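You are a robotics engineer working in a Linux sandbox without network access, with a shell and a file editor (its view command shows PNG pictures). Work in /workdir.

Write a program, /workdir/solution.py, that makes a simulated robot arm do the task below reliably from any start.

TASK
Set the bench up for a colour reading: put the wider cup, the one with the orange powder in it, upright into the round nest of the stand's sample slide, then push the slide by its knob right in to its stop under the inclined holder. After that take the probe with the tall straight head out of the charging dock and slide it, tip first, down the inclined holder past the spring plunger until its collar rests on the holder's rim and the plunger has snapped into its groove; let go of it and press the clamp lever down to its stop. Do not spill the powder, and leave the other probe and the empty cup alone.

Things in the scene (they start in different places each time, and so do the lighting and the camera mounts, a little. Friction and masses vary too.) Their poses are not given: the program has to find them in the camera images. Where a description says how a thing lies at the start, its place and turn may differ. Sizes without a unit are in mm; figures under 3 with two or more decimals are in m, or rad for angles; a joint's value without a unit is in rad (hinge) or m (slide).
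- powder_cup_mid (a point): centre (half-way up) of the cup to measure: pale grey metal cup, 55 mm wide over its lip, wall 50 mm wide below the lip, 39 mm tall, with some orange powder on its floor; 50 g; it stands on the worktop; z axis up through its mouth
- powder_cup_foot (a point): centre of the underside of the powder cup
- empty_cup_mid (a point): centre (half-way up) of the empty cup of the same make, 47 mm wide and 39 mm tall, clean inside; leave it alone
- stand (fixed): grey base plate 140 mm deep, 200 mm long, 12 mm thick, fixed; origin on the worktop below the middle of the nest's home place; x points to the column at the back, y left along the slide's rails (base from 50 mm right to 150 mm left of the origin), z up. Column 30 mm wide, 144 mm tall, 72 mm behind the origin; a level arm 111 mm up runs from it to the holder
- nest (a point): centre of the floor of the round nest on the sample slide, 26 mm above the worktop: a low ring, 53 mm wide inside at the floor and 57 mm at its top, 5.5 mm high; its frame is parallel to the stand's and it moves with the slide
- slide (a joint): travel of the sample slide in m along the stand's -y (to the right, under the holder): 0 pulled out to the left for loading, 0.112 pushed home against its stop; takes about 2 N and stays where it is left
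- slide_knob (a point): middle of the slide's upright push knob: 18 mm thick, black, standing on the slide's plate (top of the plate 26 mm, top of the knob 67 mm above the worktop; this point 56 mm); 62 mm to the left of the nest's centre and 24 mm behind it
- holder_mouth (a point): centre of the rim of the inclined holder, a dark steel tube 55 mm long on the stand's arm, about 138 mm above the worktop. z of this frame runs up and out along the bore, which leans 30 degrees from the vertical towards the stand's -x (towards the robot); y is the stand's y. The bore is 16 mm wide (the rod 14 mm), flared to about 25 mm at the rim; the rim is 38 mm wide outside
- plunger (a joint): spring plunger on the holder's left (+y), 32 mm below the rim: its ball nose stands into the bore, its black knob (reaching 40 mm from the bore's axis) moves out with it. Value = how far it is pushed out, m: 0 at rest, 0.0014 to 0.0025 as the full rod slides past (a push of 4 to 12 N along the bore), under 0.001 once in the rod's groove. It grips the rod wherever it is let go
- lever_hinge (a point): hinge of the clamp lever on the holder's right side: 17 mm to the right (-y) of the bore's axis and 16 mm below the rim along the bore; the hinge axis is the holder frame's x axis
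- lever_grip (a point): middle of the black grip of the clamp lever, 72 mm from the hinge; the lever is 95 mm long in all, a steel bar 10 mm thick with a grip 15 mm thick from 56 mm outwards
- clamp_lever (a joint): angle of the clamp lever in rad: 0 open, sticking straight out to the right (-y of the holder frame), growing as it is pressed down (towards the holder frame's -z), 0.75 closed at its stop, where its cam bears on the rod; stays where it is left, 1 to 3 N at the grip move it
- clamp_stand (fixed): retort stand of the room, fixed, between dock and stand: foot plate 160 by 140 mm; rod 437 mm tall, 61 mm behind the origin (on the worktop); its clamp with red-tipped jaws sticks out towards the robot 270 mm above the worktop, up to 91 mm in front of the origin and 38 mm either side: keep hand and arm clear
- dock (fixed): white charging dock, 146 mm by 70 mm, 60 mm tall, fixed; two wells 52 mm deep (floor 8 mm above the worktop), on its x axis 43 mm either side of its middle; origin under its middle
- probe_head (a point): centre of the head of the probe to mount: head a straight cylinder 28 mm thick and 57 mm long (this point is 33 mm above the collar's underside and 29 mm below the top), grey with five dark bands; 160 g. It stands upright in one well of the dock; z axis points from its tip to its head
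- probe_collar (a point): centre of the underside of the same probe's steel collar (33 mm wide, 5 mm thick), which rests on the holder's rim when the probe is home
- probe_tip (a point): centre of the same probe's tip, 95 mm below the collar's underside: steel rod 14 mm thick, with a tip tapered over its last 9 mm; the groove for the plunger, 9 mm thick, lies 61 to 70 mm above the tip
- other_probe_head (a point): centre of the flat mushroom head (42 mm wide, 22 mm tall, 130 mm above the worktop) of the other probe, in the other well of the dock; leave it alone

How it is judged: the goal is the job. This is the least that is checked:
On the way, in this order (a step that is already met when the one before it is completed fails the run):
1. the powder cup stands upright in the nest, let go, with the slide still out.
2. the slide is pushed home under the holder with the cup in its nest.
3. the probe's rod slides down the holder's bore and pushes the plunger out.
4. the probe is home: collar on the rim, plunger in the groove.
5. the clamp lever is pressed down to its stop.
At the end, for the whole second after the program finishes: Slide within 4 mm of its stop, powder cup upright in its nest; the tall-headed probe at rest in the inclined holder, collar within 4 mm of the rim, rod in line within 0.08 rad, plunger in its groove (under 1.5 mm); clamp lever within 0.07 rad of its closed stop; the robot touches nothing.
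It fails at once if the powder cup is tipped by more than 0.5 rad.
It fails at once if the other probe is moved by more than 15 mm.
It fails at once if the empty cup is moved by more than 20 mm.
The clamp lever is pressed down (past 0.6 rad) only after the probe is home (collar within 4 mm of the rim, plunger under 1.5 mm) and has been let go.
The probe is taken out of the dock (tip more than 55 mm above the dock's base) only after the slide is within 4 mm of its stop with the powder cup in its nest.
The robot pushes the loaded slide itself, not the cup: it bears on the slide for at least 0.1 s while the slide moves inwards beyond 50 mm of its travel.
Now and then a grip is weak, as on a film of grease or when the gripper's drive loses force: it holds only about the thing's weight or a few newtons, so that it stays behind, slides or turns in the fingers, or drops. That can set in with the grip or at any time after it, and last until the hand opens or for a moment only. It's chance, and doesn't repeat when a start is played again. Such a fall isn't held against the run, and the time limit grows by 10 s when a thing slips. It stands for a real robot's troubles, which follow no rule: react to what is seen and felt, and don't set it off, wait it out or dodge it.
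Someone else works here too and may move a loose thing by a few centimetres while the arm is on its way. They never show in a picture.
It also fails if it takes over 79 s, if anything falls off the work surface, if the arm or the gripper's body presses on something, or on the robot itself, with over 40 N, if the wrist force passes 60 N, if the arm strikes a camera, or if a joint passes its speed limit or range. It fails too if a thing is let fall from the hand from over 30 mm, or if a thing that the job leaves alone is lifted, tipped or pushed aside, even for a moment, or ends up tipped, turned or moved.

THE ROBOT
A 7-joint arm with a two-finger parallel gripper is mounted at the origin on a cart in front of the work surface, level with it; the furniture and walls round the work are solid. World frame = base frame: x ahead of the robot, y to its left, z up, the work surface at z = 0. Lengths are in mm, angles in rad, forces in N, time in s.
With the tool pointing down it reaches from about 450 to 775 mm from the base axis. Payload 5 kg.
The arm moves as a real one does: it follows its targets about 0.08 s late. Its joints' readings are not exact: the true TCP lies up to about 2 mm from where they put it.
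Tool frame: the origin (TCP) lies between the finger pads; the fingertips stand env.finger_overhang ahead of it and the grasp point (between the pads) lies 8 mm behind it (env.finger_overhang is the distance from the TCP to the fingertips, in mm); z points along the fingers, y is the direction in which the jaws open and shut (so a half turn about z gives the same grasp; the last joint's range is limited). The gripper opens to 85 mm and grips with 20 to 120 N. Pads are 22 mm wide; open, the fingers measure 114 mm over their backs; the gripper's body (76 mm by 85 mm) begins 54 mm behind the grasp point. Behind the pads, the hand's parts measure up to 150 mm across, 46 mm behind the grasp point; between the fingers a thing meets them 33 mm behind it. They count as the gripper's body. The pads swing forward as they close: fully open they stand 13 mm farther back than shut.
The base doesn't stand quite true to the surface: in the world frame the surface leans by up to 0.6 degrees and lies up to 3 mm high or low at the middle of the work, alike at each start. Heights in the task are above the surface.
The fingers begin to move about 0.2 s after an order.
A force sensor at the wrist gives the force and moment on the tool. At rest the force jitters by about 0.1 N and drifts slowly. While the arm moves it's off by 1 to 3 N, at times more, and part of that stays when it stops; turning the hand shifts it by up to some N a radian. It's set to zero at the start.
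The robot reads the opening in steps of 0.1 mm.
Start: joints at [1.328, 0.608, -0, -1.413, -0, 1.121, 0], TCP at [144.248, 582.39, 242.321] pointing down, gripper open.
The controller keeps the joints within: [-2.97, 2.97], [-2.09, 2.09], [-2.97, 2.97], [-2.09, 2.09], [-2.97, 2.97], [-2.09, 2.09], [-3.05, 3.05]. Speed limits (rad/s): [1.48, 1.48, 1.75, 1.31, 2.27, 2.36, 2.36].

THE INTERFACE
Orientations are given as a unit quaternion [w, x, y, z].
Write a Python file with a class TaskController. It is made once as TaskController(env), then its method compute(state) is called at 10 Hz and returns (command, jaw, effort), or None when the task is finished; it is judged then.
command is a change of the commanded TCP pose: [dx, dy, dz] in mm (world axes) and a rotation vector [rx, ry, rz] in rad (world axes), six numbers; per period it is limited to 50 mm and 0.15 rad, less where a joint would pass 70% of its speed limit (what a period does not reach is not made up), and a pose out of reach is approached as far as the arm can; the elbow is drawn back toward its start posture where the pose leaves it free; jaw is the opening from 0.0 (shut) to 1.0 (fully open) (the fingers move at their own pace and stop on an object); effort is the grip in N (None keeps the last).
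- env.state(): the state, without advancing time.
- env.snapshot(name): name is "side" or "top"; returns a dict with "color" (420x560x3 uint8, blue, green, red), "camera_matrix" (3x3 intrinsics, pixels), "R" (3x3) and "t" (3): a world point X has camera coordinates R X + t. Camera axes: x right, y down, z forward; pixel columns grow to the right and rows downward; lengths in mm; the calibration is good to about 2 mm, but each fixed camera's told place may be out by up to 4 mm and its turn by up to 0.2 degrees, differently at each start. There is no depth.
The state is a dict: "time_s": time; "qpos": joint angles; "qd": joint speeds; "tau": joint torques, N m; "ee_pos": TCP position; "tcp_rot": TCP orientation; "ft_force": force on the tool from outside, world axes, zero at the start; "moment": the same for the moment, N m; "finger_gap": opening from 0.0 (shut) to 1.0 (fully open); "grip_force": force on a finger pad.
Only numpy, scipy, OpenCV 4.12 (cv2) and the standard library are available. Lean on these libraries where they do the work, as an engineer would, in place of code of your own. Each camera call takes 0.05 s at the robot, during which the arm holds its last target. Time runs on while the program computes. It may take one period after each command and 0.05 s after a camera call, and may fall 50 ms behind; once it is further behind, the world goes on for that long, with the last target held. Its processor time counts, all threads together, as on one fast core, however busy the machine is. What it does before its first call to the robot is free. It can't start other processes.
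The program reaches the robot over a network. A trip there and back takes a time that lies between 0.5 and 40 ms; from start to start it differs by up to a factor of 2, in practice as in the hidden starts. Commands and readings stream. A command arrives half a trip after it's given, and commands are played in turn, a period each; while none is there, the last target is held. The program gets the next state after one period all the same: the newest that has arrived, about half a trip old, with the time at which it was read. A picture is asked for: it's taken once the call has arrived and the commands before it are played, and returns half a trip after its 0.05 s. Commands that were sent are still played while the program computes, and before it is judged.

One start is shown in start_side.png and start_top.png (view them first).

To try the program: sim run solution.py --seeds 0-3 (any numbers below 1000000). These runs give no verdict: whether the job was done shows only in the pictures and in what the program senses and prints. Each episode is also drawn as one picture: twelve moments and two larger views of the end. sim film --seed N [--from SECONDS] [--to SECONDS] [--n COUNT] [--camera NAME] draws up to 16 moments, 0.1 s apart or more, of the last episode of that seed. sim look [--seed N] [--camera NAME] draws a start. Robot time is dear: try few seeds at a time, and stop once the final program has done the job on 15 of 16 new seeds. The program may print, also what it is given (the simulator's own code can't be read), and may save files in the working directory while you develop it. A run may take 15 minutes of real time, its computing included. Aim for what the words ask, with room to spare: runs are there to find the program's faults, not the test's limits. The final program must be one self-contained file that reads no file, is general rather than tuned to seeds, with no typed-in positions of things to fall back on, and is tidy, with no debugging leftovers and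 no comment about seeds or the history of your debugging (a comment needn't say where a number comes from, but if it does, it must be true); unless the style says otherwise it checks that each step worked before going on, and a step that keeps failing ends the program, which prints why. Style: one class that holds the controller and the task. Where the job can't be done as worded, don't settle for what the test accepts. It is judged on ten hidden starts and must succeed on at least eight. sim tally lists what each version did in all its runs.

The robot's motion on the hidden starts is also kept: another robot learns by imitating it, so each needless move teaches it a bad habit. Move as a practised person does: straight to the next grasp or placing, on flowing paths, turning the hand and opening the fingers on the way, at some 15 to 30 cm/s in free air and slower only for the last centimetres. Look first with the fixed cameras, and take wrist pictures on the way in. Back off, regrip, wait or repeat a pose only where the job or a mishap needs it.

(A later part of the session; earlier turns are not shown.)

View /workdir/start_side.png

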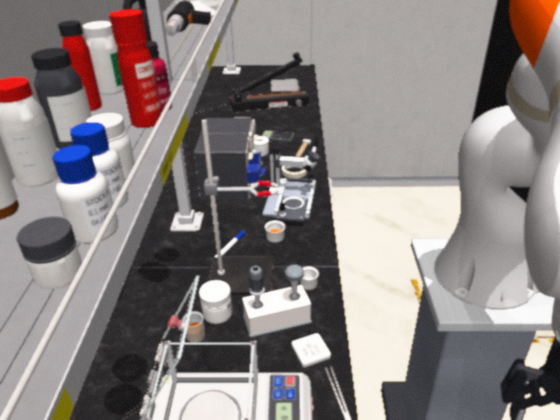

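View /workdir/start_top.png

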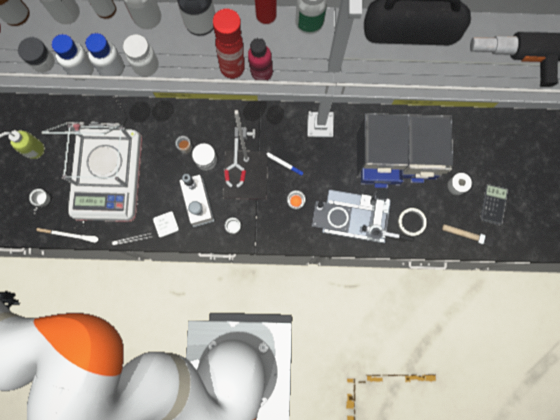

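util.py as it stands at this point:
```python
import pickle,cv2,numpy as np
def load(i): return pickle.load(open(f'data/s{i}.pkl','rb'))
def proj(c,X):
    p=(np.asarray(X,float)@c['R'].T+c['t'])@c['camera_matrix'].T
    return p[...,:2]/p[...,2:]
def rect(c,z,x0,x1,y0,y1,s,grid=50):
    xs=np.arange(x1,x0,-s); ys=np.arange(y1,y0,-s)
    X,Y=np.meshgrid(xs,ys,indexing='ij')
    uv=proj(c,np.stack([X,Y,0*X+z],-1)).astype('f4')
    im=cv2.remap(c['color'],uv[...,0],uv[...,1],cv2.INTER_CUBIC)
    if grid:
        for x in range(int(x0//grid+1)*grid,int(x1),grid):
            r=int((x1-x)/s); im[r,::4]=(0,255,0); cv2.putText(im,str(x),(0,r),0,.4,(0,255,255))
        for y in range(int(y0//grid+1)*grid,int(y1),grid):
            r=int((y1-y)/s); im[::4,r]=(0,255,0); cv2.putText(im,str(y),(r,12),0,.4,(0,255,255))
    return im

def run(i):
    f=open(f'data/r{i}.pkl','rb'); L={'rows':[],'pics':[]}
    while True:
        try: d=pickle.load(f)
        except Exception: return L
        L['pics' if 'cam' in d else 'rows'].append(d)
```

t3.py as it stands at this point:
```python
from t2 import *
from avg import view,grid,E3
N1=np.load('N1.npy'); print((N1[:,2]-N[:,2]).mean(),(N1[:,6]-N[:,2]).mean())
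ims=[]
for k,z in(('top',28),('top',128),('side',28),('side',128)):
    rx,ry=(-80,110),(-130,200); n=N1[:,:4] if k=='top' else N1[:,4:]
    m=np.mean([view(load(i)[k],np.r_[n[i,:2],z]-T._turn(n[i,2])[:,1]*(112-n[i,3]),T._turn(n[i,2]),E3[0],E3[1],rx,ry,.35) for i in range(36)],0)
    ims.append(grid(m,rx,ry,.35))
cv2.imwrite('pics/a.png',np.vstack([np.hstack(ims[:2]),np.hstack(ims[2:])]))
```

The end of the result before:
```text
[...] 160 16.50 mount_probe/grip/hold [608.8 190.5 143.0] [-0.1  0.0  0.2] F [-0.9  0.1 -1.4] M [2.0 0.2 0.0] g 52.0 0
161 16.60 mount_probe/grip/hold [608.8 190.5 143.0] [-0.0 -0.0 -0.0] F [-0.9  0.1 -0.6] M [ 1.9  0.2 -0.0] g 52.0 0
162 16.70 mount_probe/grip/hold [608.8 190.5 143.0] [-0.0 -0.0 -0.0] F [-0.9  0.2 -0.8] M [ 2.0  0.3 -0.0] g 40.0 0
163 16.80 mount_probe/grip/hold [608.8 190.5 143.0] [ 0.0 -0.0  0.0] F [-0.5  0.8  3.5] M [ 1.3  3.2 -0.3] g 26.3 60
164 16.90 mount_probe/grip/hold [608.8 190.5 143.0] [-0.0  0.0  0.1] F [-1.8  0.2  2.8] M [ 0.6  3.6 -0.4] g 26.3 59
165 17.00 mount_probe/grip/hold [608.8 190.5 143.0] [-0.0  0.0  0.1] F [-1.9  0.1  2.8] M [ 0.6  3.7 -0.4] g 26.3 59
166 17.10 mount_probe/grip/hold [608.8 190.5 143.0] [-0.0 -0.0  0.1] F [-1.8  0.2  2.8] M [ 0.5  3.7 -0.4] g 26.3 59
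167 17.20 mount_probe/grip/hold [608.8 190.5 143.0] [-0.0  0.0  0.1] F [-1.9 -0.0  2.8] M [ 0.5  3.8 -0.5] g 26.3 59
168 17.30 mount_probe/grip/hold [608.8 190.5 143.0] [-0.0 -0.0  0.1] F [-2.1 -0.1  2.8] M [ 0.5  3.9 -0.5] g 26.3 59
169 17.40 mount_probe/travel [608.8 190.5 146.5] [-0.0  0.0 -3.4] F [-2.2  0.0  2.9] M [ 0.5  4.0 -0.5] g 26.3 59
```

```bash
cd /workdir; sed -n '171,178p;200,400p' t.txt; cat > pv.py <<'E'
import sys; from util import *
L=run(sys.argv[1]); ims=[]
for p in L['pics'][2:]:
    u,v=proj(p,p['pose'][:3]-[0,0,25]).astype(int); im=cv2.getRectSubPix(p['color'],(100,100),(float(u),float(v)))
    im=cv2.resize(im,None,fx=4.7,fy=4.7,interpolation=cv2.INTER_CUBIC); cv2.putText(im,'%.1f'%p['state']['time_s'],(5,20),0,.6,(0,255,255)); ims.append(im)
while len(ims)%4: ims.append(0*ims[0])
cv2.imwrite('pics/a.png',np.vstack([np.hstack(ims[i:i+4]) for i in range(0,len(ims),4)]))
E
python pv.py 0
```

View /workdir/pics/a.png

```text
170 17.57 mount_probe/travel [608.8 190.5 156.7] [ -0.1  -0.0 -12.9] F [-1.2  0.7 -4.3] M [ 2.8  0.2 -0.0] g 26.3 59
171 17.67 mount_probe/travel [608.8 190.5 171.5] [ -0.2  -0.1 -23.0] F [-1.8  0.3 -4.2] M [2.8 0.3 0.0] g 26.3 59
172 17.77 mount_probe/travel [608.8 190.5 186.4] [ -0.2  -0.0 -27.1] F [-1.5  0.0 -4.3] M [ 2.8  0.3 -0.1] g 26.3 59
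173 17.87 mount_probe/travel [608.8 190.5 201.1] [ -0.0  -0.0 -27.3] F [-0.7  0.6 -3.0] M [ 2.7  0.2 -0.0] g 26.3 59
174 17.97 mount_probe/travel [604.0 186.8 212.6] [  4.8   3.8 -24.1] F [-1.1  0.9 -2.1] M [ 2.7  0.2 -0.0] g 26.3 59
175 18.07 mount_probe/travel [591.8 176.9 222.9] [ 15.8  12.7 -20.4] F [-0.4  1.6 -2.1] M [ 3.2 -0.4  0.1] g 26.3 59
176 18.17 mount_probe/travel [576.2 163.9 231.3] [ 25.3  20.8 -17.2] F [ 0.5  1.0 -3.2] M [ 3.5 -0.8  0.2] g 26.3 59
177 18.27 mount_probe/travel [560.0 150.0 238.1] [ 29.1  24.6 -14.1] F [ 0.1  0.4 -2.9] M [ 3.2 -0.4  0.1] g 26.3 59
199 20.47 mount_probe/travel [ 385.2 -312.2  265.3] [-4.6  3.7  9.8] F [ 2.1 -6.3 -0.2] M [-1.5  4.4 -1.4] g 26.3 59
200 20.57 mount_probe/hold [ 385.2 -312.2  265.3] [-1.8  0.6  2.9] F [ 3.5 -5.0 -1.4] M [-0.7  4.2 -0.9] g 26.3 59
201 20.67 mount_probe/hold [ 385.2 -312.2  265.3] [-0.3  0.1  0.1] F [ 3.8 -4.4 -1.3] M [-0.5  4.0 -1.0] g 26.3 59
202 20.77 mount_probe/feel/hold [ 385.2 -312.2  265.3] [-0.1  0.1 -0.1] F [ 3.3 -4.4 -0.4] M [-0.5  4.0 -0.9] g 26.3 59
203 20.99 mount_probe/feel/hold [ 385.2 -312.2  265.3] [-0.1  0.0 -0.1] F [ 3.3 -4.4 -0.4] M [-0.5  4.0 -0.8] g 26.3 59
204 21.09 mount_probe/feel [ 386.0 -312.3  264.0] [-0.8  0.2  1.2] F [ 3.4 -4.4 -0.4] M [-0.5  4.0 -0.9] g 26.3 59
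205 21.19 mount_probe/feel [ 386.7 -312.4  262.7] [-1.3  0.2  2.2] F [ 3.3 -4.4  0.2] M [-0.5  4.1 -1.0] g 26.3 59
206 21.29 mount_probe/feel [ 387.5 -312.5  261.4] [-1.4  0.3  2.3] F [ 3.3 -4.0 -0.5] M [-0.4  4.1 -0.9] g 26.3 59
207 21.39 mount_probe/feel [ 388.2 -312.7  260.1] [-1.4  0.3  2.3] F [ 3.2 -4.4 -0.2] M [-0.5  4.0 -0.9] g 26.3 59
208 21.49 mount_probe/feel [ 388.9 -312.8  258.8] [-1.4  0.3  2.3] F [ 3.0 -4.2 -0.6] M [-0.5  4.1 -0.9] g 26.3 59
209 21.59 mount_probe/feel [ 389.7 -312.9  257.5] [-1.4  0.3  2.3] F [ 3.4 -4.4 -0.7] M [-0.5  4.0 -0.9] g 26.3 59
210 21.69 mount_probe/feel [ 390.4 -313.0  256.2] [-1.4  0.3  2.3] F [ 3.1 -4.3 -0.3] M [-0.5  4.1 -0.9] g 26.3 59
211 21.79 mount_probe/feel [ 391.2 -313.1  254.9] [-1.4  0.3  2.3] F [ 3.4 -3.9 -0.2] M [-0.3  4.0 -0.8] g 26.3 59
212 21.89 mount_probe/feel [ 391.9 -313.3  253.6] [-1.4  0.3  2.3] F [ 3.3 -4.7 -0.4] M [-0.5  4.0 -1.0] g 26.3 59
213 21.99 mount_probe/feel [ 392.7 -313.4  252.3] [-1.4  0.3  2.3] F [ 3.2 -4.5 -0.1] M [-0.5  4.1 -0.9] g 26.3 59
214 22.09 mount_probe/feel [ 393.4 -313.5  251.0] [-1.4  0.3  2.3] F [ 3.3 -4.5 -0.2] M [-0.5  4.1 -0.9] g 26.3 59
215 22.19 mount_probe/feel [ 394.1 -313.6  249.7] [-1.4  0.3  2.3] F [ 3.4 -4.2 -0.6] M [-0.5  4.0 -0.9] g 26.3 59
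216 22.29 mount_probe/feel [ 394.9 -313.7  248.4] [-1.4  0.3  2.3] F [ 3.2 -4.4 -0.4] M [-0.5  4.0 -1.0] g 26.3 59
217 22.39 mount_probe/feel [ 395.6 -313.9  247.1] [-1.4  0.3  2.3] F [ 3.2 -4.3 -0.2] M [-0.9  3.7 -1.0] g 26.3 59
218 22.49 mount_probe/feel [ 396.4 -314.0  245.8] [-1.4  0.1  2.4] F [ 2.8 -5.9  1.3] M [-5.3  2.7 -2.8] g 26.3 59
219 22.59 mount_probe/feel [ 397.1 -314.1  244.5] [-1.3 -0.1  2.5] F [ 1.8 -7.9  3.6] M [-11.3   3.2  -5.5] g 26.3 60
220 22.69 mount_probe/feel [ 397.8 -314.2  243.2] [-1.3 -0.4  2.6] F [ 0.9 -9.8  5.3] M [-17.3   3.8  -8.0] g 26.3 60
221 22.79 mount_probe/feel [ 398.6 -314.3  241.9] [-1.3 -0.7  2.8] F [  0.0 -11.5   7.0] M [-23.4   4.6 -10.7] g 26.3 61
222 22.89 mount_probe/feel [ 399.3 -314.5  240.6] [-1.3 -1.0  2.9] F [ -0.9 -13.0   9.2] M [-29.4   5.5 -13.4] g 26.3 61
223 22.99 mount_probe/feel [ 400.1 -314.6  239.3] [-1.3 -1.2  3.0] F [ -2.3 -15.0  10.5] M [-34.1   5.9 -15.5] g 26.3 62
224 23.09 mount_probe/feel [ 400.8 -314.7  238.0] [-1.3 -1.2  2.9] F [  0.6 -15.9   6.0] M [-35.4   3.8 -15.8] g 26.3 62
225 23.19 mount_probe/feel [ 401.5 -314.8  236.7] [-1.3 -1.4  3.0] F [ -3.1 -16.4  11.4] M [-38.5   6.6 -17.3] g 26.3 63
226 23.29 mount_probe/feel [ 402.3 -314.9  235.4] [-1.2 -1.4  3.0] F [  1.8 -18.1   4.0] M [-42.6   3.1 -19.0] g 26.3 62
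227 23.39 mount_probe/feel [ 403.0 -315.1  234.1] [-1.2 -1.5  3.0] F [  1.4 -18.7   4.0] M [-44.1   3.6 -19.6] g 26.3 63
228 23.49 mount_probe/feel [ 403.8 -315.2  232.8] [-1.2 -1.6  3.0] F [  1.5 -18.6   4.2] M [-44.8   4.0 -20.0] g 26.3 63
229 23.59 mount_probe/feel [ 404.5 -315.3  231.5] [-1.2 -1.6  3.0] F [  2.0 -19.5   4.2] M [-45.4   4.1 -20.2] g 26.3 63
230 23.69 mount_probe/feel [ 405.2 -315.4  230.2] [-1.2 -1.6  3.0] F [  0.5 -19.9   4.5] M [-45.9   4.2 -20.4] g 26.3 63
231 23.79 mount_probe/feel [ 406.0 -315.5  228.9] [-1.2 -1.6  3.0] F [  1.4 -19.7   4.4] M [-46.3   4.3 -20.6] g 26.3 63
232 23.89 mount_probe/feel [ 406.7 -315.7  227.6] [-1.2 -1.7  3.0] F [  1.3 -20.0   4.1] M [-46.5   4.3 -20.6] g 26.3 63
233 23.99 mount_probe/feel [ 407.5 -315.8  226.3] [-1.2 -1.7  3.0] F [  1.2 -20.1   4.1] M [-46.6   4.1 -20.5] g 26.3 63
234 24.09 mount_probe/feel [ 408.2 -315.9  225.0] [-1.2 -1.7  3.0] F [  1.2 -20.4   4.1] M [-47.6   4.3 -21.0] g 26.3 63
235 24.19 mount_probe/feel [ 408.9 -316.0  223.7] [-1.2 -1.7  3.1] F [  1.1 -20.7   4.5] M [-47.8   4.4 -21.0] g 26.3 63
236 24.29 mount_probe/feel [ 409.7 -316.1  222.4] [-1.2 -1.8  3.1] F [  0.0 -20.6   6.7] M [-47.7   5.5 -21.1] g 26.3 63
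237 24.39 mount_probe/feel [ 410.4 -316.3  221.1] [-1.2 -1.8  3.1] F [ -0.7 -20.4   7.5] M [-48.0   5.8 -21.2] g 26.3 63
238 24.49 mount_probe/feel [ 411.2 -316.4  219.8] [-1.2 -1.8  3.1] F [ -1.2 -20.7   7.8] M [-48.5   6.4 -21.4] g 26.3 63
239 24.59 mount_probe/feel [ 411.9 -316.5  218.5] [-1.2 -1.8  3.1] F [  0.3 -20.7   6.6] M [-49.1   5.6 -21.6] g 26.3 63
240 24.69 mount_probe/feel [ 412.6 -316.6  217.2] [-1.2 -1.8  3.1] F [ -0.8 -20.7   6.7] M [-49.6   6.2 -21.8] g 26.3 63
241 24.79 mount_probe/feel [ 413.4 -316.7  215.9] [-1.2 -1.9  3.1] F [  0.5 -21.7   4.7] M [-50.3   5.0 -22.1] g 26.3 63
242 24.89 mount_probe/feel [ 414.1 -316.9  214.6] [-1.2 -1.9  3.1] F [  0.8 -21.7   4.5] M [-50.8   5.2 -22.2] g 26.3 63
243 24.99 mount_probe/feel [ 414.9 -317.0  213.3] [-1.2 -1.9  3.1] F [  0.8 -22.5   4.6] M [-51.3   5.0 -22.4] g 26.3 63
244 25.09 mount_probe/feel [ 415.6 -317.1  212.0] [-1.2 -1.9  3.1] F [  0.9 -22.2   4.4] M [-51.7   5.1 -22.6] g 26.3 63
245 25.19 mount_probe/feel [ 416.3 -317.2  210.7] [-1.2 -1.9  3.1] F [  0.8 -22.6   4.6] M [-52.1   5.3 -22.7] g 26.3 63
246 25.29 mount_probe/feel [ 417.1 -317.3  209.4] [-1.2 -2.0  3.1] F [  0.7 -22.8   5.3] M [-52.5   5.4 -22.8] g 26.3 63
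247 25.39 mount_probe/feel [ 417.8 -317.4  208.1] [-1.2 -2.0  3.1] F [  0.6 -23.1   5.4] M [-53.0   5.3 -23.0] g 26.3 63
248 25.49 mount_probe/feel [ 418.6 -317.6  206.8] [-1.2 -2.0  3.1] F [  1.0 -23.0   5.3] M [-53.3   5.2 -23.1] g 26.3 63
249 25.59 mount_probe/feel/hold [ 418.6 -317.6  206.8] [-0.4 -2.2  1.9] F [  1.1 -23.6   5.2] M [-53.5   5.0 -23.2] g 26.3 63
250 25.69 mount_probe/feel/hold [ 418.6 -317.6  206.8] [ 0.1 -2.3  0.9] F [  1.3 -23.9   4.0] M [-54.4   4.5 -23.4] g 26.3 63
251 25.79 mount_probe/feel/hold [ 418.6 -317.6  206.8] [ 0.2 -2.3  0.7] F [  1.3 -24.2   4.2] M [-55.1   4.8 -23.8] g 26.3 63
252 25.89 mount_probe/feel/hold [ 418.6 -317.6  206.8] [ 0.2 -2.3  0.7] F [  1.3 -24.1   4.2] M [-55.2   5.1 -23.9] g 26.3 63
253 25.99 mount_probe/hold [ 418.6 -317.6  206.8] [ 0.2 -2.3  0.8] F [  1.2 -24.3   4.0] M [-55.4   5.1 -23.8] g 26.3 63
254 26.16 mount_probe/hold [ 418.6 -317.6  206.8] [ 0.2 -2.3  0.7] F [  1.2 -24.4   4.0] M [-55.3   5.1 -23.8] g 26.3 63
255 26.26 mount_probe/hold [ 418.6 -317.6  206.8] [ 0.2 -2.3  0.7] F [  1.2 -24.2   4.2] M [-55.3   5.1 -23.9] g 26.3 63
256 26.36 mount_probe/hold [ 418.6 -317.6  206.8] [-0.0 -0.2  0.1] F [ 3.3 -4.4  1.4] M [-0.5  2.5 -0.8] g 38.3 0
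257 26.46 mount_probe/hold [ 418.6 -317.6  206.8] [-0.0 -0.0  0.0] F [ 3.1 -4.6  1.7] M [-0.8  2.6 -0.9] g 49.9 0
258 26.56 press_lever/line [ 417.6 -317.4  209.5] [ 0.9 -0.2 -2.6] F [ 3.1 -4.4  1.5] M [-0.8  2.6 -0.9] g 50.0 0
259 26.66 press_lever/line [ 414.9 -317.0  217.0] [ 3.4 -0.5 -9.5] F [ 3.3 -4.1  1.3] M [-0.7  2.6 -0.9] g 50.0 0
260 26.76 press_lever/line [ 410.7 -316.3  228.9] [  6.3  -0.9 -17.8] F [ 3.4 -5.1  0.1] M [-0.8  2.5 -0.9] g 50.0 0
261 26.86 press_lever/line [ 406.2 -315.6  241.2] [  7.8  -1.2 -22.0] F [ 2.6 -4.4  0.5] M [-0.8  2.6 -0.9] g 50.0 0
262 26.96 press_lever/line [ 402.0 -314.9  253.1] [  8.0  -1.2 -22.2] F [ 3.2 -4.9  1.7] M [-0.7  2.6 -0.9] g 50.0 0
263 27.06 press_lever/line [ 399.2 -314.4  260.6] [  6.4  -1.0 -17.6] F [ 3.6 -4.7  1.6] M [-0.7  2.5 -0.9] g 50.0 0
264 27.16 press_lever/line [ 398.3 -314.3  263.2] [ 3.4 -0.7 -9.3] F [ 2.9 -5.0  2.3] M [-0.7  2.4 -0.8] g 50.0 0
265 27.26  [ 398.3 -314.3  263.2] [ 1.1 -0.2 -2.6] F [ 3.5 -4.4  1.9] M [-0.8  2.4 -0.9] g 50.0 0
```

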